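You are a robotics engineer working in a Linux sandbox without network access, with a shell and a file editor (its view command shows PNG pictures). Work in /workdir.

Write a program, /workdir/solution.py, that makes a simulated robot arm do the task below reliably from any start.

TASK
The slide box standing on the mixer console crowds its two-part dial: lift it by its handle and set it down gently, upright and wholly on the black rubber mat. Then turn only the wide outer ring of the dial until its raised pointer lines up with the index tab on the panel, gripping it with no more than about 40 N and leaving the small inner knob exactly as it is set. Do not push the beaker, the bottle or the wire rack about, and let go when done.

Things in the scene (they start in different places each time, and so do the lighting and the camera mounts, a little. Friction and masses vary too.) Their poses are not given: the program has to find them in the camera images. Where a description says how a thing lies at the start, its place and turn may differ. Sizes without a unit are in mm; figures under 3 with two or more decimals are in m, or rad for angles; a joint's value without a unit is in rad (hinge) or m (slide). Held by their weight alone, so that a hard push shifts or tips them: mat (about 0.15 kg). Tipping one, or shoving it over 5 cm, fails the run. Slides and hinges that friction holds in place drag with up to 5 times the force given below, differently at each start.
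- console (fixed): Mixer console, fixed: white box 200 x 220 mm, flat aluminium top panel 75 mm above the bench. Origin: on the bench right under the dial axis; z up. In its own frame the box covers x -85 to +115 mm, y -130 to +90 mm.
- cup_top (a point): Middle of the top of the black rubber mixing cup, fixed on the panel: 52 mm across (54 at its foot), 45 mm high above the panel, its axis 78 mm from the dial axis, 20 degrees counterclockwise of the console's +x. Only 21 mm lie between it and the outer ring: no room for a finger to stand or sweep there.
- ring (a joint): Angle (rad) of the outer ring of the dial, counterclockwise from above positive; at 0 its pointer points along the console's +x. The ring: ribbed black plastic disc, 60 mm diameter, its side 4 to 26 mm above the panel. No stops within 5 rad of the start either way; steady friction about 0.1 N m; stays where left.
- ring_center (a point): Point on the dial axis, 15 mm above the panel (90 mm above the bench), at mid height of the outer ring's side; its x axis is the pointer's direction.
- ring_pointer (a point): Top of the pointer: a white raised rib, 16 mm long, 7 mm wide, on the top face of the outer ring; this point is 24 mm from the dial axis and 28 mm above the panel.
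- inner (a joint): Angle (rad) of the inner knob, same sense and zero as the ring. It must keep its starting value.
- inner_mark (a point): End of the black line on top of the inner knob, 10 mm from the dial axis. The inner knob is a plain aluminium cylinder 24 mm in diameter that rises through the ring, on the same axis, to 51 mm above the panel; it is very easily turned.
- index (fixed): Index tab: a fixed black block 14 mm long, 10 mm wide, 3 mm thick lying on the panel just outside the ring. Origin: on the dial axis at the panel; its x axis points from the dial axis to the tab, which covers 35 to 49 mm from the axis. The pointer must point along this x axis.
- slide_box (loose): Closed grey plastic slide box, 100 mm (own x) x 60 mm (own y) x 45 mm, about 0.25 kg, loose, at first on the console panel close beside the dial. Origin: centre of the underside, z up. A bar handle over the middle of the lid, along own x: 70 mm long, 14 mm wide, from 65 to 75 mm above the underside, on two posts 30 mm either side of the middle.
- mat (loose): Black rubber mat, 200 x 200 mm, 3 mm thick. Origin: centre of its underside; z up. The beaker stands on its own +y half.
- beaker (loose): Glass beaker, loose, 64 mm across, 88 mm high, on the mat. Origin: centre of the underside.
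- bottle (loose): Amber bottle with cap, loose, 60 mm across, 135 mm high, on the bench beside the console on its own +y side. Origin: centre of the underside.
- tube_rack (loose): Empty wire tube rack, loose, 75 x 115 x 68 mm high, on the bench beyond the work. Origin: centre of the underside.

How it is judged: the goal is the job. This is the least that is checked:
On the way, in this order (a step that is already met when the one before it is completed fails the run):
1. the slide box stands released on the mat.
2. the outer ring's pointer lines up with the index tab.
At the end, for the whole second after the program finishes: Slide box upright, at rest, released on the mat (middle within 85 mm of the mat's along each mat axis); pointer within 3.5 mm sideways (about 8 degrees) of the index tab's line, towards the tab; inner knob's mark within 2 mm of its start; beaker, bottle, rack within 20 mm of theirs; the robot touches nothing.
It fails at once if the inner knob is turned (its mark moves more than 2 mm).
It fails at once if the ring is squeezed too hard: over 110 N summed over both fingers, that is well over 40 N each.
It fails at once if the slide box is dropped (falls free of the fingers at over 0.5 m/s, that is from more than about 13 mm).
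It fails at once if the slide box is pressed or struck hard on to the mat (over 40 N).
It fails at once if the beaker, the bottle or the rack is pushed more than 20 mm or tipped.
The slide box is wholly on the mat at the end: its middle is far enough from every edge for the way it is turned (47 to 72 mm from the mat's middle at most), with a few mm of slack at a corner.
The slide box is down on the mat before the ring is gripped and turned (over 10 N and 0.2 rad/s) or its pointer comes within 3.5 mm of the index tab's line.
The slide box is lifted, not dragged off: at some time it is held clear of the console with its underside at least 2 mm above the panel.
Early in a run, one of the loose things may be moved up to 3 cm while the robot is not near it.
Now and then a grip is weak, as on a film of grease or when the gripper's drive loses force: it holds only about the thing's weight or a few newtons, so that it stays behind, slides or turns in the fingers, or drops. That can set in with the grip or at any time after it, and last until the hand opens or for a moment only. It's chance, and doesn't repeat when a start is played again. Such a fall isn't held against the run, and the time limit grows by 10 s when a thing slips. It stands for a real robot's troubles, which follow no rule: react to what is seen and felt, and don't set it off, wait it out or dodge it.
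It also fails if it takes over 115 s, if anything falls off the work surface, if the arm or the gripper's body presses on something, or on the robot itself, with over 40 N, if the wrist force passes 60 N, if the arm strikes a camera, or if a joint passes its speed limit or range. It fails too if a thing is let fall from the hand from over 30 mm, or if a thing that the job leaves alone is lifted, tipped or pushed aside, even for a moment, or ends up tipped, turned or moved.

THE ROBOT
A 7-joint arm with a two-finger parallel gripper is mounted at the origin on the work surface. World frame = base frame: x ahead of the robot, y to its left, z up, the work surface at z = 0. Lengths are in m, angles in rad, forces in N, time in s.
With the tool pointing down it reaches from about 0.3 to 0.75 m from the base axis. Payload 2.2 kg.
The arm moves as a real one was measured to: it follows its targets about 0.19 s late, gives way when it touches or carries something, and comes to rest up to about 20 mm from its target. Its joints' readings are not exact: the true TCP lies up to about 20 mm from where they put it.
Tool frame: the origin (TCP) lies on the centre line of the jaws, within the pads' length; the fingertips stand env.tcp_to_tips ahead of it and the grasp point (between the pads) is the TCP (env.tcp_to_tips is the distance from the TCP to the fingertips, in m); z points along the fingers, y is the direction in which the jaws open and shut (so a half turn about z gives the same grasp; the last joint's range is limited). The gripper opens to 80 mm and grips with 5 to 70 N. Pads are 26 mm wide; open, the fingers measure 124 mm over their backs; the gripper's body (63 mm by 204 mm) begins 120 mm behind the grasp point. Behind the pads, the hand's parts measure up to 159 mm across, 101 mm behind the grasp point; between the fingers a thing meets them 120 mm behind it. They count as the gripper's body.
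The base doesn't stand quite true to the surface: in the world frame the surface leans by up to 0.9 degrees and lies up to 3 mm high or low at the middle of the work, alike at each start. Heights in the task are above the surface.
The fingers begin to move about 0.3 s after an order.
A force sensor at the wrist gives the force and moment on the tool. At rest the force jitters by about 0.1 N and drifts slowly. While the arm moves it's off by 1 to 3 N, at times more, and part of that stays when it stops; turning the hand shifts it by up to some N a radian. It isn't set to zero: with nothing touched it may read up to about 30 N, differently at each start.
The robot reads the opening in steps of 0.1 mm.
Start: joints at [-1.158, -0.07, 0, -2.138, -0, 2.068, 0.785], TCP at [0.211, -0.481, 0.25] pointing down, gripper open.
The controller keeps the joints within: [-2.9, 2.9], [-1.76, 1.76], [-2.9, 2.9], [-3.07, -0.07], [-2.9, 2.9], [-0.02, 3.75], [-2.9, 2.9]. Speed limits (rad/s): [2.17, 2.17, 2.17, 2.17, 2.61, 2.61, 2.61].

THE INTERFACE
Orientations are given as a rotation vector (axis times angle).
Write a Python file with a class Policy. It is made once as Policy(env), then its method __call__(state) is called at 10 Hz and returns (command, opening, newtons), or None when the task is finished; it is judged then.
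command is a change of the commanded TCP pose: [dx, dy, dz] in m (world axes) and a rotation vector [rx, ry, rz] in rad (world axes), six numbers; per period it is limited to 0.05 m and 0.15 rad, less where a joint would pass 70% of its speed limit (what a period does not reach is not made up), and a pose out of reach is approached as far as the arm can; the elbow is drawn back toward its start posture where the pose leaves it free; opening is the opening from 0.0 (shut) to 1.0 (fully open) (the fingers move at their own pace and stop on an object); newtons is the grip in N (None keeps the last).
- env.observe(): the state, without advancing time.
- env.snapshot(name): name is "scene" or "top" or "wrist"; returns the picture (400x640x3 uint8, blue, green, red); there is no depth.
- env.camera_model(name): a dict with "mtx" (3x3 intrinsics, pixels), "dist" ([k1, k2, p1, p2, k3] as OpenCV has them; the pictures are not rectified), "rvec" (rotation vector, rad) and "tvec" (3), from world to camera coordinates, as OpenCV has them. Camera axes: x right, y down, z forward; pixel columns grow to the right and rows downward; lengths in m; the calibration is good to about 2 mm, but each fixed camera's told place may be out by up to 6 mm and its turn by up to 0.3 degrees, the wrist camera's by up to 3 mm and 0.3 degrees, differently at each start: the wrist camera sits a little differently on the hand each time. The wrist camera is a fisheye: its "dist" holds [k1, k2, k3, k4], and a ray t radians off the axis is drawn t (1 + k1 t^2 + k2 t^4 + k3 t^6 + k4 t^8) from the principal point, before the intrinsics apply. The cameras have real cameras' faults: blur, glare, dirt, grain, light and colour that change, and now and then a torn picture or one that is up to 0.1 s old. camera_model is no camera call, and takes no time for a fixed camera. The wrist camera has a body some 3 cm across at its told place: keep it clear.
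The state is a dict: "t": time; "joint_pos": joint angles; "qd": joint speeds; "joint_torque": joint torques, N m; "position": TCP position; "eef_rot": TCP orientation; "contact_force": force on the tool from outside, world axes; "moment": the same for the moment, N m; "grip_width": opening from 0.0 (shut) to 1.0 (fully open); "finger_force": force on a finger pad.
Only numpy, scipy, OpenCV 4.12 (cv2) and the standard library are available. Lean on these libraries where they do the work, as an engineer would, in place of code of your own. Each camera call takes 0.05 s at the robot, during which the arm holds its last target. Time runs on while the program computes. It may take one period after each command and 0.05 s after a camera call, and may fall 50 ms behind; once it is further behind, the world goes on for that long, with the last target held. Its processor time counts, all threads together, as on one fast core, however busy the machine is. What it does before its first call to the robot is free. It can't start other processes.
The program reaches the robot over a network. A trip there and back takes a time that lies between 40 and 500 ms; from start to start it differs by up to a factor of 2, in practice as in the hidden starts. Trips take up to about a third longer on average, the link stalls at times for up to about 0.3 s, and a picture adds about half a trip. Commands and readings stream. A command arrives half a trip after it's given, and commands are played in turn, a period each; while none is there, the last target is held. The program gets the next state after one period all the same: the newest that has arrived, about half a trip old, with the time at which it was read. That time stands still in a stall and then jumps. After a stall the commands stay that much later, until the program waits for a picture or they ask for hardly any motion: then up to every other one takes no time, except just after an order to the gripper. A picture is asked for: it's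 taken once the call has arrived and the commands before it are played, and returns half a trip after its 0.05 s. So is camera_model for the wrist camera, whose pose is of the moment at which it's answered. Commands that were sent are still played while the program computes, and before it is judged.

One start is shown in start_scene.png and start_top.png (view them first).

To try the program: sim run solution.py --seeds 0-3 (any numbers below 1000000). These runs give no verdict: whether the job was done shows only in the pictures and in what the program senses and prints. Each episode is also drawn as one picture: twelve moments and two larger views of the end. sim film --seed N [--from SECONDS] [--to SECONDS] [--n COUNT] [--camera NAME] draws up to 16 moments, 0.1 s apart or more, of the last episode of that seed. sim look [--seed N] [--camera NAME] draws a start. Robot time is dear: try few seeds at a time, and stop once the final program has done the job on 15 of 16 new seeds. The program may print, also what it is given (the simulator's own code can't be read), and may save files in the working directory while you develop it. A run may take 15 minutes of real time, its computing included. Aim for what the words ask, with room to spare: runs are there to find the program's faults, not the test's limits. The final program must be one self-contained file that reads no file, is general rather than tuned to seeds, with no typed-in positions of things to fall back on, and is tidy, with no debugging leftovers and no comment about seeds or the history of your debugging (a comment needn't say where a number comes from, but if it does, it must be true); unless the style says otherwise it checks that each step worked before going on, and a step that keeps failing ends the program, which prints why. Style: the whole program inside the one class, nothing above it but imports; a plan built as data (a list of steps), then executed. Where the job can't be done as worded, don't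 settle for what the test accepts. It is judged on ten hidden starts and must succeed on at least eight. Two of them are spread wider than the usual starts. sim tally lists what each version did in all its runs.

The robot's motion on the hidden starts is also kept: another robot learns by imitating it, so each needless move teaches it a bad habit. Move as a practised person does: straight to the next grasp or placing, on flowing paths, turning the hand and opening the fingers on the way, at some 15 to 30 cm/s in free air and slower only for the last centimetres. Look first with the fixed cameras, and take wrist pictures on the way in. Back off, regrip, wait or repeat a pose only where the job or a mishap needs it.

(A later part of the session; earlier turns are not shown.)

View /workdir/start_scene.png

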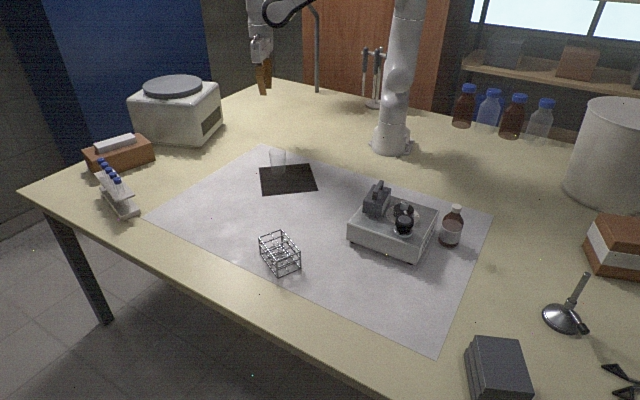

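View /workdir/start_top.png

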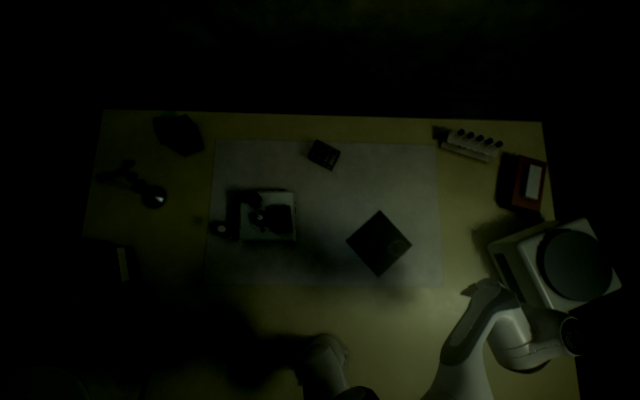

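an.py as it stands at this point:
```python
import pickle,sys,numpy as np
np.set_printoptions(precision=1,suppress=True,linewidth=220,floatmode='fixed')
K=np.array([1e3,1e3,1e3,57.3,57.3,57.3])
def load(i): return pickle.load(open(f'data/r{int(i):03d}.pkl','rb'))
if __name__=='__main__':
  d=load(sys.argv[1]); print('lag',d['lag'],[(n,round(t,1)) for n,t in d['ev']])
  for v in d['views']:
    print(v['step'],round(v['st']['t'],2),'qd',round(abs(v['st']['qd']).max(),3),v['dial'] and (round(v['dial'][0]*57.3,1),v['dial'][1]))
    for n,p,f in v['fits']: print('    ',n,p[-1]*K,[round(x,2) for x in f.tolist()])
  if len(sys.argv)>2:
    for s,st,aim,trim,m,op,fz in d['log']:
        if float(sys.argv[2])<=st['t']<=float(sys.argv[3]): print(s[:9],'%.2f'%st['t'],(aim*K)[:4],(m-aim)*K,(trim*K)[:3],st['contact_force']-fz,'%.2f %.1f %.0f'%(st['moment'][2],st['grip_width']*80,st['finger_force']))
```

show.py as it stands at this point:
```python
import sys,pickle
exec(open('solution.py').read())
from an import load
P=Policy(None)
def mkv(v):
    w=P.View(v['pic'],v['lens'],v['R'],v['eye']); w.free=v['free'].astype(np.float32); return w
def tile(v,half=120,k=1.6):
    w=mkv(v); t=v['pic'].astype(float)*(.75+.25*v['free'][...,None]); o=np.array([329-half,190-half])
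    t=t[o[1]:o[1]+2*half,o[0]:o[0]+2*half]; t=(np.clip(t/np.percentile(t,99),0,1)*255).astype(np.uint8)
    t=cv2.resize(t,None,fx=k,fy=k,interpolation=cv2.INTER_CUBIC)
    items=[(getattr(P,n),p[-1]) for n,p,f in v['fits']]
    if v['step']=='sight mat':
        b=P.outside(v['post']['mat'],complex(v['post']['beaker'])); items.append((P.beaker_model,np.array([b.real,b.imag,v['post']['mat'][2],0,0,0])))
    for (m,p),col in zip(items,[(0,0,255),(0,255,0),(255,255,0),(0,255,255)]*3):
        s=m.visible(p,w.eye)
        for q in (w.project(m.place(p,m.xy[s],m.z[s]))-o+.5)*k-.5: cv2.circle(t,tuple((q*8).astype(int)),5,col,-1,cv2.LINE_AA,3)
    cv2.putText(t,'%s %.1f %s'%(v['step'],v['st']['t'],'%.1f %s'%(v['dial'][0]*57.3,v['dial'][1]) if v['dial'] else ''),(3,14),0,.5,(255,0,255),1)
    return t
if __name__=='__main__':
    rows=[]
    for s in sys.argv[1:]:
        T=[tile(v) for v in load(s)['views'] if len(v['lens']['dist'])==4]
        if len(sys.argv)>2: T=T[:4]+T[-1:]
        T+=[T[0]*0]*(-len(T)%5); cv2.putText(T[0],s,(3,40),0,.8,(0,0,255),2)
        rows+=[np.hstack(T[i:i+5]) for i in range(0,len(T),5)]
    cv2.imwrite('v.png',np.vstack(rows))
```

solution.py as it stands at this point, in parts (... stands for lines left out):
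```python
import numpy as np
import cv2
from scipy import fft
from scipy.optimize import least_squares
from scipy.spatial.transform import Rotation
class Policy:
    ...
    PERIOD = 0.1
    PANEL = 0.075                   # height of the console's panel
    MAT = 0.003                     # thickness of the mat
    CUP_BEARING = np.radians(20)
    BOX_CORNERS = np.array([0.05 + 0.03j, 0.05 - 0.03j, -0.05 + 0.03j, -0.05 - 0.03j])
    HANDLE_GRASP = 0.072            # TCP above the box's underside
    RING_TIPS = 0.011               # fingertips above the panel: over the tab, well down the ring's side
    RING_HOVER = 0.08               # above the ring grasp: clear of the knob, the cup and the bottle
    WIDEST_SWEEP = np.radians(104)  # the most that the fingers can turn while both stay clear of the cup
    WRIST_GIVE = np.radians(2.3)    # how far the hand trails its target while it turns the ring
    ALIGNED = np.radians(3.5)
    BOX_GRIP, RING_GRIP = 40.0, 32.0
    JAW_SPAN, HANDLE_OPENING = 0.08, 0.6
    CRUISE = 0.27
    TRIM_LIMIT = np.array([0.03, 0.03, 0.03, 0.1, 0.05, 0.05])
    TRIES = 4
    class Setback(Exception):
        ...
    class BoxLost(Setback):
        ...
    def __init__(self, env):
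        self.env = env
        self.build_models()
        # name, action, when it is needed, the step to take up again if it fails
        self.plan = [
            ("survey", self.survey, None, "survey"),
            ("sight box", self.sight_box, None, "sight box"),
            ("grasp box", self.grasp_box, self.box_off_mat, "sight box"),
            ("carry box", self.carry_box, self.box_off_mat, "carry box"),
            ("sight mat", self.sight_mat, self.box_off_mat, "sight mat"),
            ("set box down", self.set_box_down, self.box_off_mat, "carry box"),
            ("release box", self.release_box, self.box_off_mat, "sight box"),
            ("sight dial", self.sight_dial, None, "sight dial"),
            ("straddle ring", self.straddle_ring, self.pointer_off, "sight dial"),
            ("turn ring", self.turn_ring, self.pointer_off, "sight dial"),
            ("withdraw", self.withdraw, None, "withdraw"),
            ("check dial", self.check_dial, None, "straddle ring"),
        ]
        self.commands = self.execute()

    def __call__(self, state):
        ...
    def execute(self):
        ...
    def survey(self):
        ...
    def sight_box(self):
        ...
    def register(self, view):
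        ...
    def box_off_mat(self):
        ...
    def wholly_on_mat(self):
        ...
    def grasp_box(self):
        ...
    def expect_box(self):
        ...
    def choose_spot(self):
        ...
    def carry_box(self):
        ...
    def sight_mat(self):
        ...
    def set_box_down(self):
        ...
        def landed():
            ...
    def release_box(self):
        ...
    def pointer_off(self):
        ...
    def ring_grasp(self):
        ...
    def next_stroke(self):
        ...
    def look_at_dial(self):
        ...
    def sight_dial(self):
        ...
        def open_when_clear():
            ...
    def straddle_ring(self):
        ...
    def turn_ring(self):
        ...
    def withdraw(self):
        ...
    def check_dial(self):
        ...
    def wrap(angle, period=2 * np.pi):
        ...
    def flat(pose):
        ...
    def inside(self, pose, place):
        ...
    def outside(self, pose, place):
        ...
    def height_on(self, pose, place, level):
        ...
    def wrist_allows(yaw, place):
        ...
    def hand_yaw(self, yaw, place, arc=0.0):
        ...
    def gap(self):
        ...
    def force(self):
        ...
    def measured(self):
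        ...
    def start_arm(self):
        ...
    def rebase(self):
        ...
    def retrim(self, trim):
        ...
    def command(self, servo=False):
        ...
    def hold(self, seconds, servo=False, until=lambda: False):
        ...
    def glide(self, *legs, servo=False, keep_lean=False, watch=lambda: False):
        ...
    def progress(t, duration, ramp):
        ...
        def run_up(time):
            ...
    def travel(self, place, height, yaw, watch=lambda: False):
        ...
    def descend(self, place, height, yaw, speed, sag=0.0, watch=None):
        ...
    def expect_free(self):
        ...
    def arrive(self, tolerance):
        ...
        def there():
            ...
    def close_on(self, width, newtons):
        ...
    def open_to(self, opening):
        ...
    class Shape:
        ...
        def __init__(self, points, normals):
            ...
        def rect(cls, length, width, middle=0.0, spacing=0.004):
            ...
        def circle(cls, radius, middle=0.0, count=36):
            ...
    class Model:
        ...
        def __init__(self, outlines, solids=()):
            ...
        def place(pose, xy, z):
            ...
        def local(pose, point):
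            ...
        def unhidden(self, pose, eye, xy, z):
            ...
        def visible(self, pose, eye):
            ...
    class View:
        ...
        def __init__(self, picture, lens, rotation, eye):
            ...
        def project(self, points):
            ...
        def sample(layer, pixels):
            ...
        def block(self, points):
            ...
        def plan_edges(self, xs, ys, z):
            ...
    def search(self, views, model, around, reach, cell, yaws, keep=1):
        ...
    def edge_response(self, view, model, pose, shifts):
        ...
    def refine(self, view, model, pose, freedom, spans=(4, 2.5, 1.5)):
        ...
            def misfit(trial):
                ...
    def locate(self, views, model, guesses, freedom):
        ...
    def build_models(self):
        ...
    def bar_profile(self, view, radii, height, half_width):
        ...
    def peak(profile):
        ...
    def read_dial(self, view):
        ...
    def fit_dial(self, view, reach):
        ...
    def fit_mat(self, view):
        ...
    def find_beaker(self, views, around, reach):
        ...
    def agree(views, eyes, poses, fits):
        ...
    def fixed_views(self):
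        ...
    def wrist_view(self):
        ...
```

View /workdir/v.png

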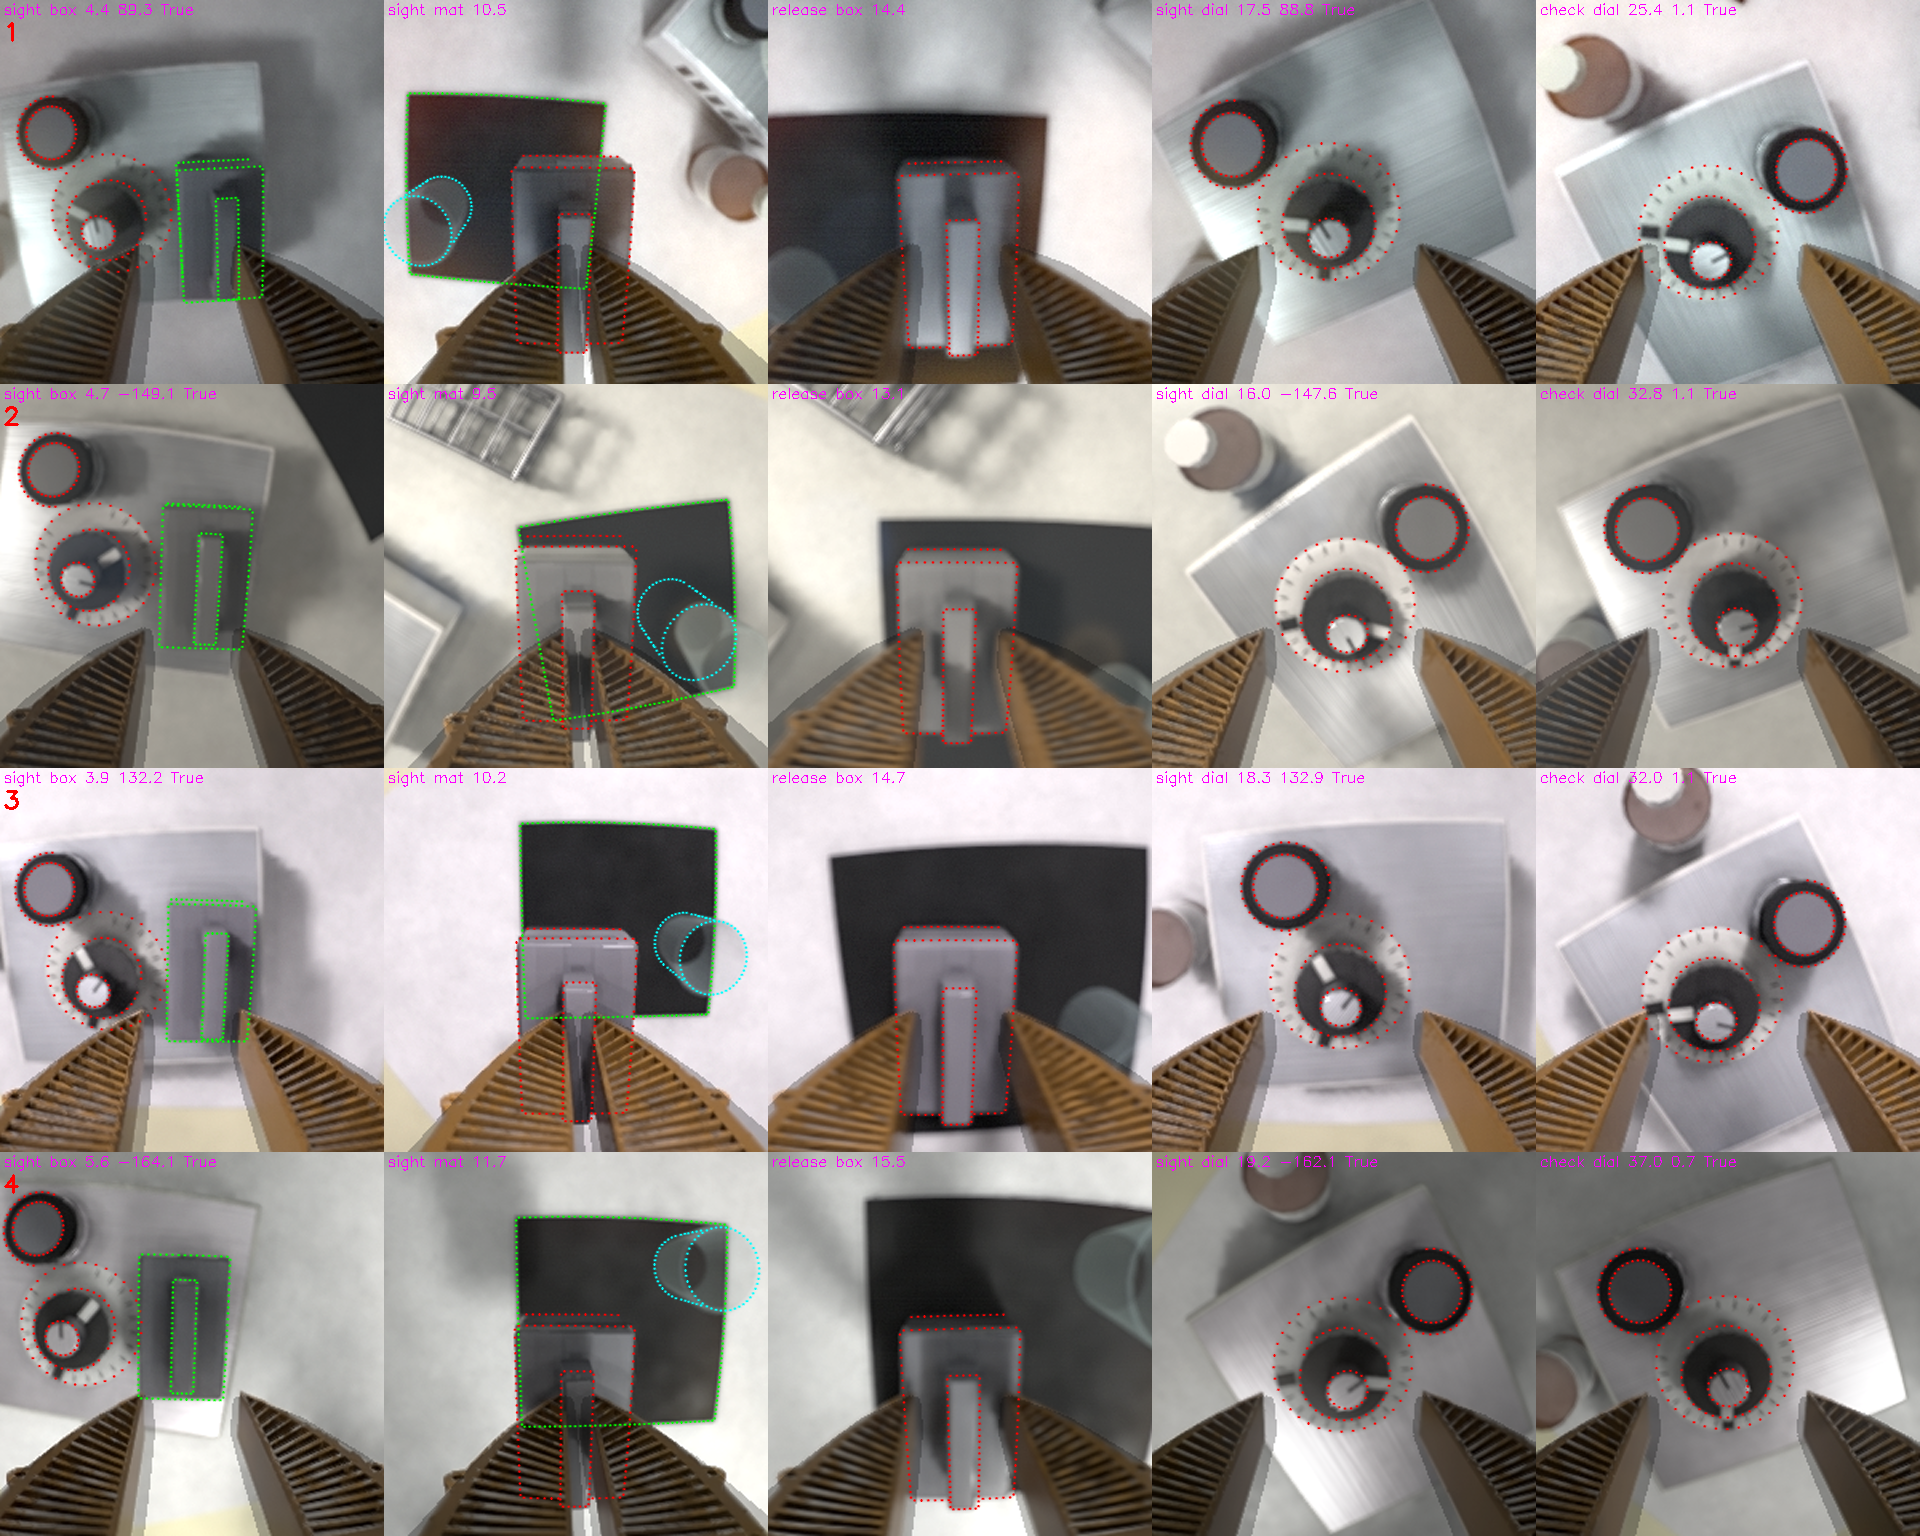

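```bash
cd /workdir; cat > yaw.py <<'E'
from an import *
for a in sys.argv[1:]:
    d=load(a); X=[l for l in d['log'] if l[0] in('turn ring','withdraw')]
    g=[k for k in range(1,len(X)) if X[k][1]['finger_force']>20 and X[k-1][1]['finger_force']<=20]
    r=[k for k in range(1,len(X)) if X[k][1]['finger_force']<20 and X[k-1][1]['finger_force']>=20]
    D=[v['dial'][0]*57.3 for v in d['views'] if v['dial']][1:]
    for n,(i,j) in enumerate(zip(g,r)):
        print(a,'want %.1f hand %.1f ring %.1f | short at release %.1f  Mz %.2f dur %.1f'%((X[j-1][2][3]-X[i][4][3])*57.3,(X[j][4][3]-X[i][4][3])*57.3,D[n]-D[n+1],(X[j-1][2][3]-X[j][4][3])*57.3,X[j-2][1]['moment'][2],X[j][1]['t']-X[i][1]['t']),'shift',((X[j][4]-X[i][4])*K)[:3],'F',X[j-2][1]['contact_force']-X[j-2][6])
E
python3 yaw.py 1 2 3 4; python3 an.py 4 19 31 | tail -n 110 | cut -c1-140
```

```text
1 want 88.8 hand 89.1 ring 88.8 | short at release -0.3  Mz -0.20 dur 2.8 shift [-0.7  0.5 -0.4] F [-6.3 -0.9  6.5]
2 want -73.8 hand -75.1 ring -75.3 | short at release 1.4  Mz 0.20 dur 3.1 shift [ 1.5 -1.3 -0.7] F [-2.4  4.5 -0.5]
2 want -72.3 hand -73.4 ring -68.8 | short at release 1.1  Mz 0.23 dur 2.9 shift [-0.3 -1.3 -0.8] F [-4.0 -1.1  0.9]
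2 want -3.5 hand -4.3 ring -5.2 | short at release 0.7  Mz 0.22 dur 1.4 shift [0.4 0.1 0.3] F [ 0.5  0.7 -1.6]
3 want 66.5 hand 68.0 ring 68.3 | short at release -1.5  Mz -0.13 dur 3.1 shift [-0.1  0.5 -0.6] F [-1.0 -0.1 -0.6]
3 want 64.6 hand 65.7 ring 64.4 | short at release -1.1  Mz -0.10 dur 3.1 shift [ 0.5  2.2 -0.1] F [-5.6  1.4  7.1]
4 want -81.1 hand -81.5 ring -81.1 | short at release 0.4  Mz 0.34 dur 2.7 shift [-0.4 -5.1  0.1] F [-6.1 -2.1  3.4]
4 want -81.1 hand -81.4 ring -75.2 | short at release 0.4  Mz 0.34 dur 2.7 shift [-0.3 -4.1  0.2] F [-2.6 -0.7  0.2]
4 want -5.8 hand -6.2 ring -7.3 | short at release 0.4  Mz 0.34 dur 1.4 shift [ 0.1 -0.1 -0.0] F [-1.3 -0.7  0.6]
straddle  19.50 [527.0 295.2 191.0  38.1] [-4.1  1.1  1.1  0.2  0.7 -0.5] [3.2 0.7 1.8] [ 0.1  0.1 -0.0] -0.12 80.0 0
straddle  19.57 [527.0 295.2 185.5  38.1] [-4.2  1.1  6.6  0.2  0.7 -0.5] [3.3 0.6 1.8] [0.0 0.2 0.0] -0.10 80.0 0
straddle  19.70 [527.0 295.2 177.8  38.1] [-3.8  1.0 14.5  0.2  0.7 -0.5] [3.3 0.5 1.8] [-0.1 -0.3 -0.2] -0.11 80.0 0
straddle  19.80 [527.0 295.2 168.9  38.1] [-2.7  0.9 23.8  0.2  0.7 -0.6] [3.3 0.3 1.8] [-0.5  0.5 -0.0] -0.09 80.0 0
straddle  19.88 [527.0 295.2 159.9  38.1] [-1.8  0.7 32.7  0.2  0.6 -0.7] [3.3 0.3 1.8] [0.3 0.0 0.2] -0.11 80.0 0
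straddle  20.00 [527.0 295.2 150.9  38.1] [-1.1 -0.4 39.7  0.1  0.5 -0.6] [3.3 0.5 1.8] [ 0.6 -0.2  0.7] -0.10 80.0 0
straddle  20.09 [527.0 295.2 141.9  38.1] [-1.6 -1.3 45.1  0.0  0.3 -0.3] [3.7 0.8 1.8] [ 0.3 -0.2  0.4] -0.10 80.0 0
straddle  20.18 [527.0 295.2 132.9  38.1] [-2.4 -1.9 48.9 -0.0  0.1  0.1] [4.2 1.2 1.8] [ 0.7 -0.2  0.8] -0.10 80.0 0
straddle  20.30 [527.0 295.2 124.5  38.1] [-1.7 -1.5 49.0 -0.0 -0.0  0.4] [4.4 1.4 1.8] [-0.2 -0.8  0.9] -0.10 80.0 0
straddle  20.40 [527.0 295.2 117.9  38.1] [-0.5 -0.5 47.2 -0.0  0.0  0.5] [4.3 1.2 1.8] [ 1.2 -0.1  0.3] -0.10 80.0 0
straddle  20.49 [527.0 295.2 113.7  38.1] [ 0.2  0.2 42.8 -0.0  0.0  0.6] [4.0 1.0 1.8] [-0.6 -0.7  0.6] -0.11 80.0 0
straddle  20.59 [527.0 295.2 111.9  38.1] [ 0.7  0.9 35.1 -0.0  0.0  0.7] [3.7 0.7 1.8] [ 0.3 -0.9  0.0] -0.12 80.0 0
straddle  20.69 [527.0 295.2 111.6  38.1] [ 1.2  1.6 26.1 -0.0  0.1  0.7] [3.6 0.5 1.8] [ 0.0 -0.4  0.1] -0.12 80.0 0
straddle  20.79 [527.0 295.2 111.6  38.1] [ 1.5  2.0 17.4 -0.0  0.1  0.7] [3.4 0.2 1.8] [-0.5 -0.1  0.4] -0.10 80.0 0
turn ring 20.90 [527.0 295.2 111.6  38.1] [ 1.5  2.0  9.4 -0.0  0.1  0.6] [ 3.2 -0.0  1.8] [-0.2 -0.4 -0.4] -0.11 80.0 0
turn ring 21.00 [527.0 295.2 111.6  38.1] [ 1.4  1.9  4.2 -0.0  0.1  0.6] [ 3.1 -0.3  1.8] [-0.2  0.1 -0.4] -0.12 80.0 0
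turn ring 21.10 [527.0 295.2 111.6  38.1] [1.3 1.6 1.6 0.0 0.1 0.5] [ 2.9 -0.4  1.8] [-0.3  0.2 -0.1] -0.12 80.0 0
turn ring 21.19 [527.0 295.2 111.6  38.1] [1.4 1.5 0.9 0.0 0.0 0.4] [ 2.7 -0.6  1.8] [-0.1  0.3 -0.1] -0.11 80.0 0
turn ring 21.29 [527.0 295.2 111.6  38.1] [ 1.8  1.5  0.8  0.0 -0.0  0.3] [ 2.5 -0.8  1.6] [-0.0  0.1  0.4] -0.11 80.0 0
turn ring 21.39 [527.0 295.2 111.6  38.1] [ 2.1  1.5  0.7  0.0 -0.0  0.2] [ 2.5 -0.8  1.6] [-0.0  0.2  0.2] -0.11 80.0 0
turn ring 21.49 [527.0 295.2 111.6  38.1] [ 2.3  1.3  0.4  0.1 -0.1  0.1] [ 2.5 -0.8  1.6] [-0.3  0.5  0.2] -0.10 80.0 0
turn ring 21.60 [527.0 295.2 111.6  38.1] [ 2.5  1.1  0.1  0.1 -0.2  0.0] [ 2.5 -0.8  1.6] [-0.3 -0.0  0.3] -0.11 76.7 0
turn ring 21.68 [527.0 295.2 111.6  38.1] [ 2.5  0.9 -0.2  0.1 -0.2 -0.0] [ 2.5 -0.8  1.6] [0.1 0.3 0.2] -0.12 70.1 0
turn ring 21.78 [527.0 295.2 111.6  38.1] [ 0.3  4.4 -0.5  0.3 -0.1  0.0] [ 2.5 -0.8  1.6] [-3.8  2.5  2.2] -0.09 59.5 2
turn ring 21.90 [526.9 300.0 111.1  41.0] [ 0.0  0.0  0.0 -2.3  0.0 -0.0] [ 2.5 -5.6  2.1] [-3.2  1.8  3.3] -0.28 57.1 32
turn ring 21.99 [526.9 300.0 111.1  39.8] [-0.0  0.0  0.0 -1.2 -0.0 -0.0] [ 2.5 -5.6  2.1] [-3.0  1.5  3.5] -0.29 57.1 32
turn ring 22.09 [526.9 300.0 111.1  37.1] [-0.0  0.0  0.0  1.5 -0.1 -0.0] [ 2.5 -5.6  2.1] [-3.0  1.6  3.4] -0.33 57.1 32
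turn ring 22.20 [526.9 300.0 111.1  32.7] [-0.0  0.1  0.0  6.0 -0.1 -0.1] [ 2.5 -5.6  2.1] [-3.0  1.5  3.4] -0.32 57.1 32
turn ring 22.28 [526.9 300.0 111.1  26.9] [-0.0  0.1  0.0 11.7 -0.1 -0.1] [ 2.5 -5.6  2.1] [-2.9  1.6  3.3] -0.27 57.1 32
turn ring 22.38 [526.9 300.0 111.1  20.6] [-0.0  0.1  0.0 17.9 -0.1 -0.1] [ 2.5 -5.6  2.1] [-2.5  1.6  3.4] -0.15 57.1 32
turn ring 22.49 [526.9 300.0 111.1  14.3] [-0.0  0.0  0.1 24.0 -0.1 -0.0] [ 2.5 -5.6  2.1] [-2.8  2.2  3.4] 0.19 57.1 32
turn ring 22.58 [526.9 300.0 111.1   8.0] [ 0.0 -0.1  0.1 28.8 -0.0 -0.0] [ 2.5 -5.6  2.1] [-1.9  1.9  2.5] 0.20 57.1 32
turn ring 22.70 [526.9 300.0 111.1   1.7] [ 0.1 -0.3  0.1 31.0 -0.1 -0.0] [ 2.5 -5.6  2.1] [-2.1  1.2  3.2] 0.22 57.1 32
turn ring 22.79 [526.9 300.0 111.1  -4.6] [ 0.3 -0.5  0.1 32.7 -0.1 -0.0] [ 2.5 -5.6  2.1] [-3.3  2.0  4.0] 0.22 57.1 32
turn ring 22.89 [526.9 300.0 111.1 -10.9] [ 0.5 -0.9  0.2 33.3 -0.1 -0.0] [ 2.5 -5.6  2.1] [-2.0 -0.3  3.3] 0.22 57.1 32
turn ring 22.99 [526.9 300.0 111.1 -17.2] [ 0.7 -1.2  0.2 33.5 -0.1 -0.1] [ 2.5 -5.6  2.1] [-4.1 -0.3  4.2] 0.24 57.1 32
turn ring 23.10 [526.9 300.0 111.1 -23.5] [ 0.8 -1.6  0.2 33.0 -0.1 -0.1] [ 2.5 -5.6  2.1] [-4.3 -0.0  3.1] 0.26 57.1 32
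turn ring 23.18 [526.9 300.0 111.1 -29.7] [ 0.8 -1.9  0.3 34.1 -0.2 -0.1] [ 2.5 -5.6  2.1] [-3.8  0.3  2.6] 0.26 57.1 32
turn ring 23.29 [526.9 300.0 111.1 -35.2] [ 0.8 -2.4  0.3 33.2 -0.2 -0.1] [ 2.5 -5.6  2.1] [-3.7  0.5  3.1] 0.28 57.1 32
turn ring 23.38 [526.9 300.0 111.1 -39.3] [ 0.8 -2.7  0.3 31.8 -0.2 -0.1] [ 2.5 -5.6  2.1] [-4.7 -1.4  3.4] 0.29 57.1 32
turn ring 23.48 [526.9 300.0 111.1 -41.5] [ 0.7 -3.1  0.3 28.5 -0.3 -0.1] [ 2.5 -5.6  2.1] [-4.9 -1.7  3.5] 0.30 57.1 32
turn ring 23.60 [526.9 300.0 111.1 -42.3] [ 0.6 -3.6  0.4 21.5 -0.3 -0.1] [ 2.5 -5.6  2.1] [-5.4 -1.6  2.7] 0.31 57.1 32
turn ring 23.70 [526.9 300.0 111.1 -42.4] [ 0.5 -4.0  0.4 15.5 -0.4 -0.1] [ 2.5 -5.6  2.1] [-5.4 -1.7  3.7] 0.34 57.1 32
turn ring 23.78 [526.9 300.0 111.1 -42.4] [ 0.3 -4.3  0.4 10.8 -0.5 -0.2] [ 2.5 -5.6  2.1] [-5.0 -2.2  3.5] 0.32 57.1 32
turn ring 23.88 [526.9 300.0 111.1 -42.4] [ 0.1 -4.5  0.4  6.2 -0.5 -0.2] [ 2.5 -5.6  2.1] [-5.4 -1.9  4.1] 0.33 57.1 32
turn ring 24.00 [526.9 300.0 111.1 -42.4] [-0.1 -4.7  0.5  2.6 -0.6 -0.2] [ 2.5 -5.6  2.1] [-6.1 -1.8  3.2] 0.33 57.1 32
turn ring 24.09 [526.9 300.0 111.1 -42.4] [-0.1 -4.8  0.4  1.1 -0.6 -0.2] [ 2.5 -5.6  2.1] [-5.7 -1.8  3.9] 0.33 57.1 32
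turn ring 24.19 [526.9 300.0 111.1 -42.4] [-0.2 -4.8  0.4  0.3 -0.6 -0.2] [ 2.5 -5.6  2.1] [-5.7 -1.9  3.4] 0.34 57.1 32
turn ring 24.29 [526.9 300.0 111.1 -42.4] [-0.2 -4.8  0.4 -0.0 -0.6 -0.2] [ 2.5 -5.6  2.1] [-6.0 -2.3  3.5] 0.33 57.1 32
turn ring 24.38 [526.9 300.0 111.1 -42.4] [-0.2 -4.8  0.5 -0.1 -0.6 -0.2] [ 2.5 -5.6  2.1] [-6.1 -2.1  3.4] 0.34 57.1 32
turn ring 24.50 [526.9 300.0 111.1 -42.4] [-0.2 -4.8  0.5 -0.2 -0.6 -0.2] [ 2.5 -5.6  2.1] [-5.9 -2.1  3.4] 0.33 57.1 32
turn ring 24.60 [526.9 300.0 111.1 -42.4] [-0.4 -5.1  0.1 -0.4 -0.6 -0.2] [ 2.5 -5.6  2.1] [-0.6  0.6 -0.8] 0.04 59.2 1
turn ring 25.11 [526.9 294.2 111.1 -43.4] [ 0.0 -0.0 -0.0 -0.2 -0.0 -0.0] [2.6 0.2 2.1] [0.0 0.0 0.0] 0.02 80.0 0
turn ring 25.35 [526.8 294.2 111.1 -42.3] [ 0.2 -0.3 -0.0 -1.3 -0.0 -0.0] [2.5 0.3 2.1] [-0.1  0.4  0.0] 0.02 80.0 0
turn ring 25.46 [526.8 294.3 111.2 -39.6] [ 0.2 -0.4 -0.1 -4.0 -0.0 -0.0] [2.5 0.3 2.1] [-0.1  0.3  0.1] 0.01 80.0 0
turn ring 25.55 [526.6 294.5 111.3 -35.2] [ 0.4 -0.5 -0.2 -8.5 -0.1 -0.0] [2.5 0.3 2.1] [-0.1  0.2  0.1] 0.03 80.0 0
turn ring 25.65 [526.5 294.7 111.5 -29.4] [  0.5  -0.7  -0.4 -14.2  -0.2  -0.0] [2.5 0.4 2.1] [-0.0  0.2 -0.0] 0.03 80.0 0
turn ring 25.76 [526.3 294.9 111.6 -23.1] [  0.7  -0.9  -0.6 -20.5  -0.2  -0.1] [2.4 0.4 2.1] [-0.1  0.2  0.1] 0.02 80.0 0
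turn ring 25.84 [526.1 295.1 111.8 -16.8] [  0.7  -0.8  -0.8 -26.7  -0.3  -0.1] [2.5 0.3 2.1] [-0.2 -0.3 -0.4] 0.00 80.0 0
turn ring 25.95 [525.9 295.3 112.0 -10.5] [  0.3  -0.1  -1.0 -31.3  -0.4  -0.1] [2.6 0.1 2.1] [ 0.3 -0.7  0.3] 0.01 80.0 0
turn ring 26.06 [525.7 295.5 112.2  -4.2] [  0.1   0.4  -1.4 -33.6  -0.4  -0.0] [ 2.8 -0.2  2.2] [0.4 0.0 0.1] 0.00 80.0 0
turn ring 26.15 [525.5 295.7 112.3   2.1] [  0.2   0.5  -1.7 -35.6  -0.4  -0.0] [ 2.9 -0.4  2.4] [0.4 1.3 0.7] -0.01 80.0 0
turn ring 26.26 [525.4 295.9 112.5   8.4] [  0.6   0.3  -1.9 -35.9  -0.3  -0.0] [ 2.9 -0.6  2.6] [ 0.0 -0.2  0.0] -0.01 80.0 0
turn ring 26.35 [525.2 296.1 112.7  14.7] [  1.0   0.2  -2.1 -36.7  -0.3  -0.0] [ 2.7 -0.7  2.8] [-0.8  0.9 -0.5] -0.02 80.0 0
turn ring 26.45 [525.0 296.4 112.8  21.0] [  1.5   0.0  -2.3 -36.8  -0.3  -0.0] [ 2.6 -0.7  3.0] [-1.0 -0.0  0.4] -0.03 80.0 0
turn ring 26.55 [524.8 296.6 113.0  27.2] [  1.9  -0.1  -2.4 -36.7  -0.2  -0.1] [ 2.4 -0.8  3.2] [ 0.2 -0.2 -0.1] -0.04 80.0 0
turn ring 26.66 [524.6 296.7 113.2  32.6] [  2.3  -0.1  -2.4 -35.6  -0.1  -0.1] [ 2.1 -1.0  3.4] [ 1.2  0.3 -0.9] -0.06 80.0 0
turn ring 26.75 [524.5 296.9 113.3  36.5] [  2.6  -0.0  -2.5 -33.9  -0.1  -0.1] [ 1.9 -1.1  3.6] [ 1.9 -0.1 -0.3] -0.07 80.0 0
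turn ring 26.85 [524.5 296.9 113.3  38.7] [  2.6   0.2  -2.4 -29.8  -0.0  -0.0] [ 1.6 -1.2  3.8] [ 0.5  0.4 -0.1] -0.09 80.0 0
turn ring 26.95 [524.4 297.0 113.3  39.4] [  2.5   0.6  -2.3 -24.3   0.1  -0.0] [ 1.4 -1.4  4.1] [ 0.3 -0.0  0.4] -0.09 80.0 0
turn ring 27.05 [524.4 297.0 113.3  39.5] [  2.4   1.0  -2.2 -18.2   0.2   0.0] [ 1.1 -1.6  4.3] [0.1 0.6 0.6] -0.09 80.0 0
turn ring 27.15 [524.4 297.0 113.3  39.5] [  2.3   1.3  -2.1 -12.7   0.3   0.1] [ 0.8 -1.8  4.6] [-0.4  1.6 -0.2] -0.09 80.0 0
turn ring 27.25 [524.4 297.0 113.3  39.5] [ 2.2  1.5 -2.0 -8.3  0.3  0.1] [ 0.6 -2.1  4.8] [0.6 0.6 0.7] -0.09 80.0 0
turn ring 27.35 [524.4 297.0 113.3  39.5] [ 2.2  1.6 -2.0 -5.3  0.4  0.1] [ 0.3 -2.3  5.0] [1.4 0.6 0.2] -0.10 80.0 0
turn ring 27.45 [524.4 297.0 113.3  39.5] [ 2.1  1.7 -2.0 -3.7  0.4  0.1] [ 0.0 -2.5  5.3] [ 0.7  0.1 -0.1] -0.11 80.0 0
turn ring 27.55 [524.4 297.0 113.3  39.5] [ 2.1  1.7 -1.9 -3.0  0.4  0.1] [-0.2 -2.7  5.5] [0.7 0.4 0.2] -0.10 80.0 0
turn ring 27.65 [524.4 297.0 113.3  39.5] [ 2.1  1.7 -1.9 -2.7  0.4  0.1] [-0.5 -2.9  5.8] [0.3 0.2 0.1] -0.10 80.0 0
turn ring 27.76 [524.4 297.0 113.3  39.5] [ 2.2  1.7 -1.8 -2.6  0.4  0.1] [-0.5 -2.9  5.8] [0.5 0.1 0.0] -0.11 80.0 0
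turn ring 27.85 [524.4 297.0 113.3  39.5] [ 2.2  1.7 -1.6 -2.6  0.4  0.1] [-0.5 -2.9  5.8] [ 0.8 -0.0  0.2] -0.10 80.0 0
turn ring 27.95 [524.4 297.0 113.3  39.5] [ 2.4  1.8 -1.3 -2.5  0.4  0.0] [-0.5 -2.9  5.8] [0.7 0.2 0.2] -0.11 78.4 0
turn ring 28.05 [524.4 297.0 113.3  39.5] [ 2.5  1.8 -1.0 -2.4  0.4  0.0] [-0.5 -2.9  5.8] [ 0.6  0.3 -0.2] -0.11 70.1 0
turn ring 28.16 [524.4 297.0 113.3  39.5] [ 2.4  1.8 -0.7 -2.1  0.4 -0.0] [-0.5 -2.9  5.8] [-2.7  4.6 -0.1] -0.20 59.5 3
turn ring 28.26 [526.3 299.5 112.7  41.2] [ 0.0  0.0  0.0 -3.6  0.0  0.0] [-2.4 -5.5  6.4] [ 0.8  1.7 -0.8] -0.42 56.9 32
turn ring 28.34 [526.3 299.5 112.7  40.1] [-0.0  0.0 -0.0 -2.5 -0.0  0.0] [-2.4 -5.5  6.4] [ 1.2  1.2 -0.8] -0.40 56.9 32
turn ring 28.46 [526.3 299.5 112.7  37.4] [-0.0 -0.0 -0.0  0.2 -0.0  0.0] [-2.4 -5.5  6.4] [ 1.1  1.3 -0.7] -0.39 56.9 32
turn ring 28.55 [526.3 299.5 112.7  32.9] [-0.0 -0.0 -0.0  4.7 -0.0  0.0] [-2.4 -5.5  6.4] [ 1.0  1.4 -0.8] -0.40 56.9 32
turn ring 28.64 [526.3 299.5 112.7  27.2] [ 0.0 -0.0 -0.0 10.4 -0.0 -0.0] [-2.4 -5.5  6.4] [ 0.8  1.5 -0.3] -0.42 56.9 32
turn ring 28.75 [526.3 299.5 112.7  20.9] [ 0.0 -0.0 -0.0 16.7 -0.0 -0.0] [-2.4 -5.5  6.4] [ 0.8  1.9 -0.2] -0.44 56.9 32
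turn ring 28.83 [526.3 299.5 112.7  14.6] [ 0.0 -0.1 -0.0 23.0 -0.1 -0.1] [-2.4 -5.5  6.4] [ 0.2  2.7 -0.1] -0.37 56.9 32
turn ring 28.95 [526.3 299.5 112.7   8.3] [ 0.0 -0.0  0.0 28.4 -0.2 -0.1] [-2.4 -5.5  6.4] [0.1 3.1 0.1] 0.21 56.9 32
turn ring 29.06 [526.3 299.5 112.7   2.0] [ 0.1 -0.1  0.0 31.5 -0.3 -0.2] [-2.4 -5.5  6.4] [ 0.5  1.7 -0.1] 0.22 56.9 32
turn ring 29.16 [526.3 299.5 112.7  -4.3] [ 0.2 -0.3  0.1 33.1 -0.4 -0.2] [-2.4 -5.5  6.4] [0.4 3.1 0.2] 0.22 56.9 32
turn ring 29.24 [526.3 299.5 112.7 -10.6] [ 0.3 -0.5  0.1 34.7 -0.4 -0.2] [-2.4 -5.5  6.4] [-0.0  0.4 -1.0] 0.22 56.9 32
turn ring 29.36 [526.3 299.5 112.7 -16.9] [ 0.5 -0.9  0.2 34.0 -0.4 -0.2] [-2.4 -5.5  6.4] [-0.5  0.8 -0.2] 0.24 56.9 32
turn ring 29.46 [526.3 299.5 112.7 -23.2] [ 0.6 -1.2  0.2 34.1 -0.4 -0.3] [-2.4 -5.5  6.4] [-0.3  0.1  1.0] 0.24 56.9 32
turn ring 29.53 [526.3 299.5 112.7 -29.5] [ 0.6 -1.4  0.2 35.7 -0.5 -0.3] [-2.4 -5.5  6.4] [-0.8  0.4 -0.1] 0.25 56.9 32
turn ring 29.64 [526.3 299.5 112.7 -35.2] [ 0.7 -1.8  0.2 34.6 -0.5 -0.3] [-2.4 -5.5  6.4] [ 0.1  0.8 -0.7] 0.27 56.9 32
turn ring 29.74 [526.3 299.5 112.7 -39.6] [ 0.6 -2.2  0.2 32.7 -0.6 -0.3] [-2.4 -5.5  6.4] [-0.8 -0.1  0.7] 0.29 56.9 32
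turn ring 29.86 [526.3 299.5 112.7 -42.3] [ 0.6 -2.6  0.3 27.9 -0.6 -0.3] [-2.4 -5.5  6.4] [-1.0 -0.4  1.2] 0.29 56.9 32
turn ring 29.96 [526.3 299.5 112.7 -43.3] [ 0.5 -2.9  0.3 22.7 -0.7 -0.3] [-2.4 -5.5  6.4] [-1.2 -0.7  0.6] 0.31 56.9 32
turn ring 30.03 [526.3 299.5 112.7 -43.5] [ 0.4 -3.1  0.3 18.2 -0.7 -0.4] [-2.4 -5.5  6.4] [-2.2 -1.5  0.7] 0.31 56.9 32
turn ring 30.16 [526.3 299.5 112.7 -43.5] [ 0.2 -3.5  0.3 11.0 -0.8 -0.4] [-2.4 -5.5  6.4] [-3.2 -0.4  0.7] 0.32 56.9 32
turn ring 30.25 [526.3 299.5 112.7 -43.5] [ 0.0 -3.7  0.4  6.6 -0.9 -0.4] [-2.4 -5.5  6.4] [-2.6  0.0 -0.4] 0.32 56.9 32
turn ring 30.34 [526.3 299.5 112.7 -43.5] [-0.1 -3.9  0.4  3.5 -0.9 -0.4] [-2.4 -5.5  6.4] [-2.8  0.7 -0.7] 0.32 56.9 32
turn ring 30.46 [526.3 299.5 112.7 -43.5] [-0.2 -4.0  0.4  1.2 -0.9 -0.4] [-2.4 -5.5  6.4] [-2.3 -0.4 -0.1] 0.33 56.9 32
turn ring 30.55 [526.3 299.5 112.7 -43.5] [-0.2 -4.0  0.4  0.4 -0.9 -0.4] [-2.4 -5.5  6.4] [-3.0 -0.7 -0.1] 0.34 56.9 32
turn ring 30.66 [526.3 299.5 112.7 -43.5] [-0.2 -4.0  0.4  0.0 -0.9 -0.4] [-2.4 -5.5  6.4] [-2.6 -0.6 -0.0] 0.33 56.9 32
turn ring 30.75 [526.3 299.5 112.7 -43.5] [-0.2 -4.0  0.4 -0.1 -0.9 -0.4] [-2.4 -5.5  6.4] [-2.6 -0.7  0.2] 0.34 56.9 32
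turn ring 30.85 [526.3 299.5 112.7 -43.5] [-0.2 -4.0  0.4 -0.2 -0.9 -0.4] [-2.4 -5.5  6.4] [-2.6 -0.6  0.0] 0.34 56.9 32
turn ring 30.96 [526.3 299.5 112.7 -43.5] [-0.3 -4.1  0.2 -0.4 -0.9 -0.4] [-2.4 -5.5  6.4] [ 0.2  0.1 -0.8] 0.05 59.2 1
```

```bash
cd /workdir; cat > ortho.py <<'E'
from show import *
rows=[]
for s in sys.argv[1:]:
    r=[];P.tab_profiles=[]
    for v in load(s)['views']:
        if not v['dial']: continue
        w=mkv(v); P.console=C=v['post']['console']
        X,Y=np.meshgrid(np.arange(-.06,.06,.000375),np.arange(.06,-.06,-.000375))
        t=w.sample(w.picture,w.project(P.Model.place(C,X+1j*Y,.103))).astype(float); t=(np.clip(t/np.percentile(t,99),0,1)*255).astype(np.uint8)
        P.read_dial(w); tab=P.peak(P.tab_profiles[-1]); tm=P.peak(np.mean(P.tab_profiles,0))
        pt=tm[0]-P.read_dial(w)[0]; P.tab_profiles.pop()
        cv2.circle(t,(160,160),80,(0,255,0),1); cv2.line(t,(160,160),(int(160+150*np.cos(pt)),int(160-150*np.sin(pt))),(0,0,255),1)
        cv2.putText(t,'p%.1f t%.1f%s m%.1f y%.1f'%(pt*57.3,tab[0]*57.3,'' if tab[1] else '?',tm[0]*57.3,C[3]*57.3),(3,14),0,.55,(255,0,255),2)
        r.append(t)
    rows.append(np.hstack((r+[r[0]*0]*6)[:6]))
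cv2.imwrite('v.png',np.vstack(rows))
E
python3 ortho.py 2 3 4
```

View /workdir/v.png

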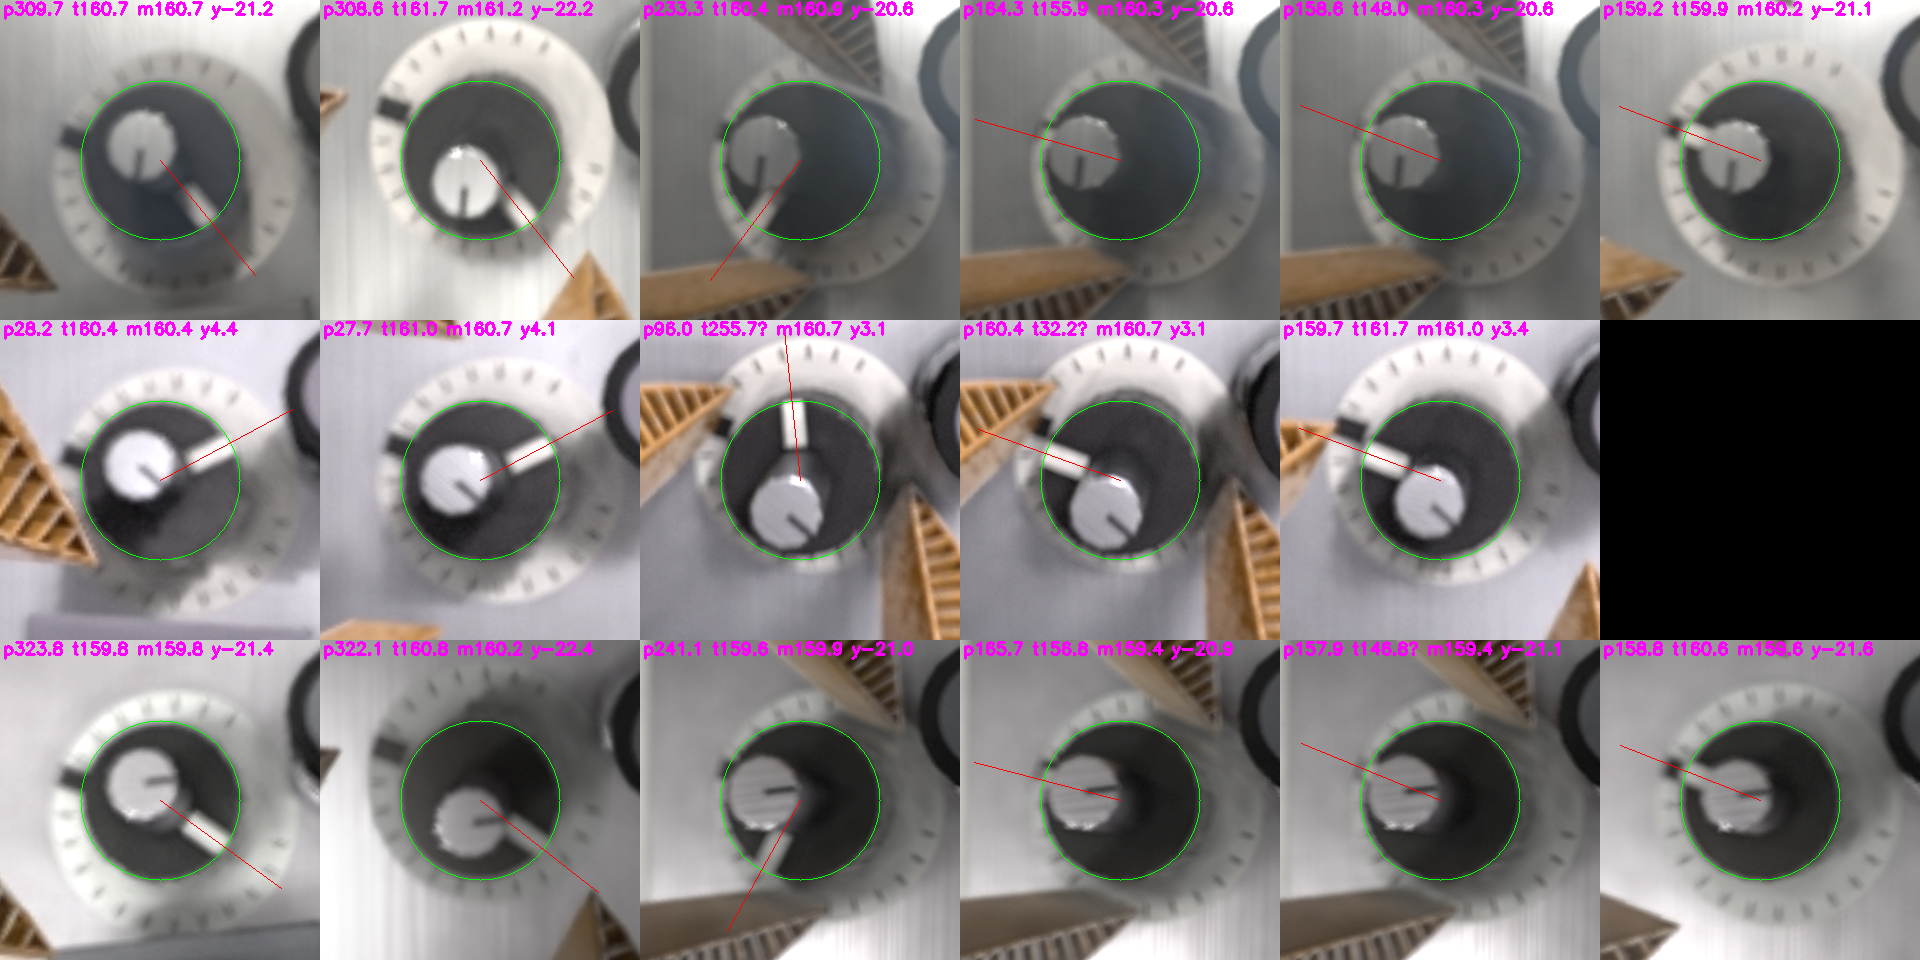

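```bash
cd /workdir; cat > cal.py <<'E'
from show import *
from an import K
for s in sys.argv[1:]:
    d=load(s); V=d['views']; o=s
    def intool(st,p): return Rotation.from_rotvec(st['eef_rot']).as_matrix().T@(p-st['position'])*1e3
    for v in V:
        if v['step'] in('sight mat','release box') and v['fits']: o+=' %s %s'%(v['step'],intool(v['st'],P.Model.place(v['fits'][0][1][0],np.array(0j),.07)))
    X=[l for l in d['log'] if l[0]=='turn ring']
    for k in range(1,len(X)-2):
        if X[k][1]['finger_force']>20 and X[k-1][1]['finger_force']<=20:
            v=[v for v in V if v['st']['t']<X[k][1]['t']][-1]
            o+=' ring %s'%intool(X[k+2][1],P.Model.place(v['post']['console'],np.array(0j),.095))
    print(o)
E
python3 cal.py 0 1 2 3 4
cat > bk.py <<'E'
from show import *
for s in sys.argv[1:]:
    v=[v for v in load(s)['views'] if v['step']=='sight mat'][0]; w=mkv(v); P.mat=v['post']['mat']
    w.block(P.Model.place(v['post']['box'],np.tile(P.BOX_CORNERS,2),np.repeat([0,.045],4)))
    m=P.outside(P.mat,complex(v['pre']['beaker'])); g0=np.r_[m.real,m.imag,P.mat[2],0,0,0]
    G=[g0]+P.search([w],P.beaker_model,g0[:3],.036,.002,[0.],3)
    print(s,[(np.round((P.flat(p)-m)*1e3),round(float(f),2)) for p,f in (P.refine(w,P.beaker_model,g,np.array([.004,.004,0,0,0,0])) for g in G)])
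E
python3 bk.py 1 2 3 4
```

```text
0 sight mat [-5.2 -1.9 -4.3] release box [-5.2  1.7 -2.4] ring [5.2 3.1 7.6] ring [-1.9 -2.1 11.4] ring [-0.3  0.2  9.3] ring [-0.6  0.1  8.2]
1 sight mat [-0.3 -2.7 -0.7] release box [-3.9  0.0  2.1] ring [-1.2 -2.2 12.5]
2 sight mat [ 1.6 -0.6  3.4] release box [-6.1 -2.2  1.8] ring [ 1.8  3.5 10.9] ring [-1.6 -2.3  9.8] ring [-0.7 -0.5  8.6]
3 sight mat [-1.5 -0.4  1.3] release box [-2.7 -2.5 -1.1] ring [ 0.4  0.8 12.4] ring [-1.1 -0.9  9.8]
4 sight mat [-3.8 -1.4  2.8] release box [-5.4  0.5  2.5] ring [-3.0  3.7  9.5] ring [-3.0  0.9  9.3] ring [ 0.1 -0.6  9.3]
1 [(np.complex128(-1+7j), 0.68), (np.complex128(-0+7j), 0.68), (np.complex128(-1+7j), 0.68), (np.complex128(-0+7j), 0.68)]
2 [(np.complex128(1-3j), 0.11), (np.complex128(10-26j), 0.23), (np.complex128(7-30j), 0.24), (np.complex128(9-26j), 0.25)]
3 [(np.complex128(2-5j), 0.76), (np.complex128(3-6j), 0.75), (np.complex128(2-5j), 0.76), (np.complex128(3-6j), 0.74)]
4 [(np.complex128(-1-2j), 0.76), (np.complex128(-1-3j), 0.75), (np.complex128(-2-2j), 0.75), (np.complex128(-1-3j), 0.74)]
```

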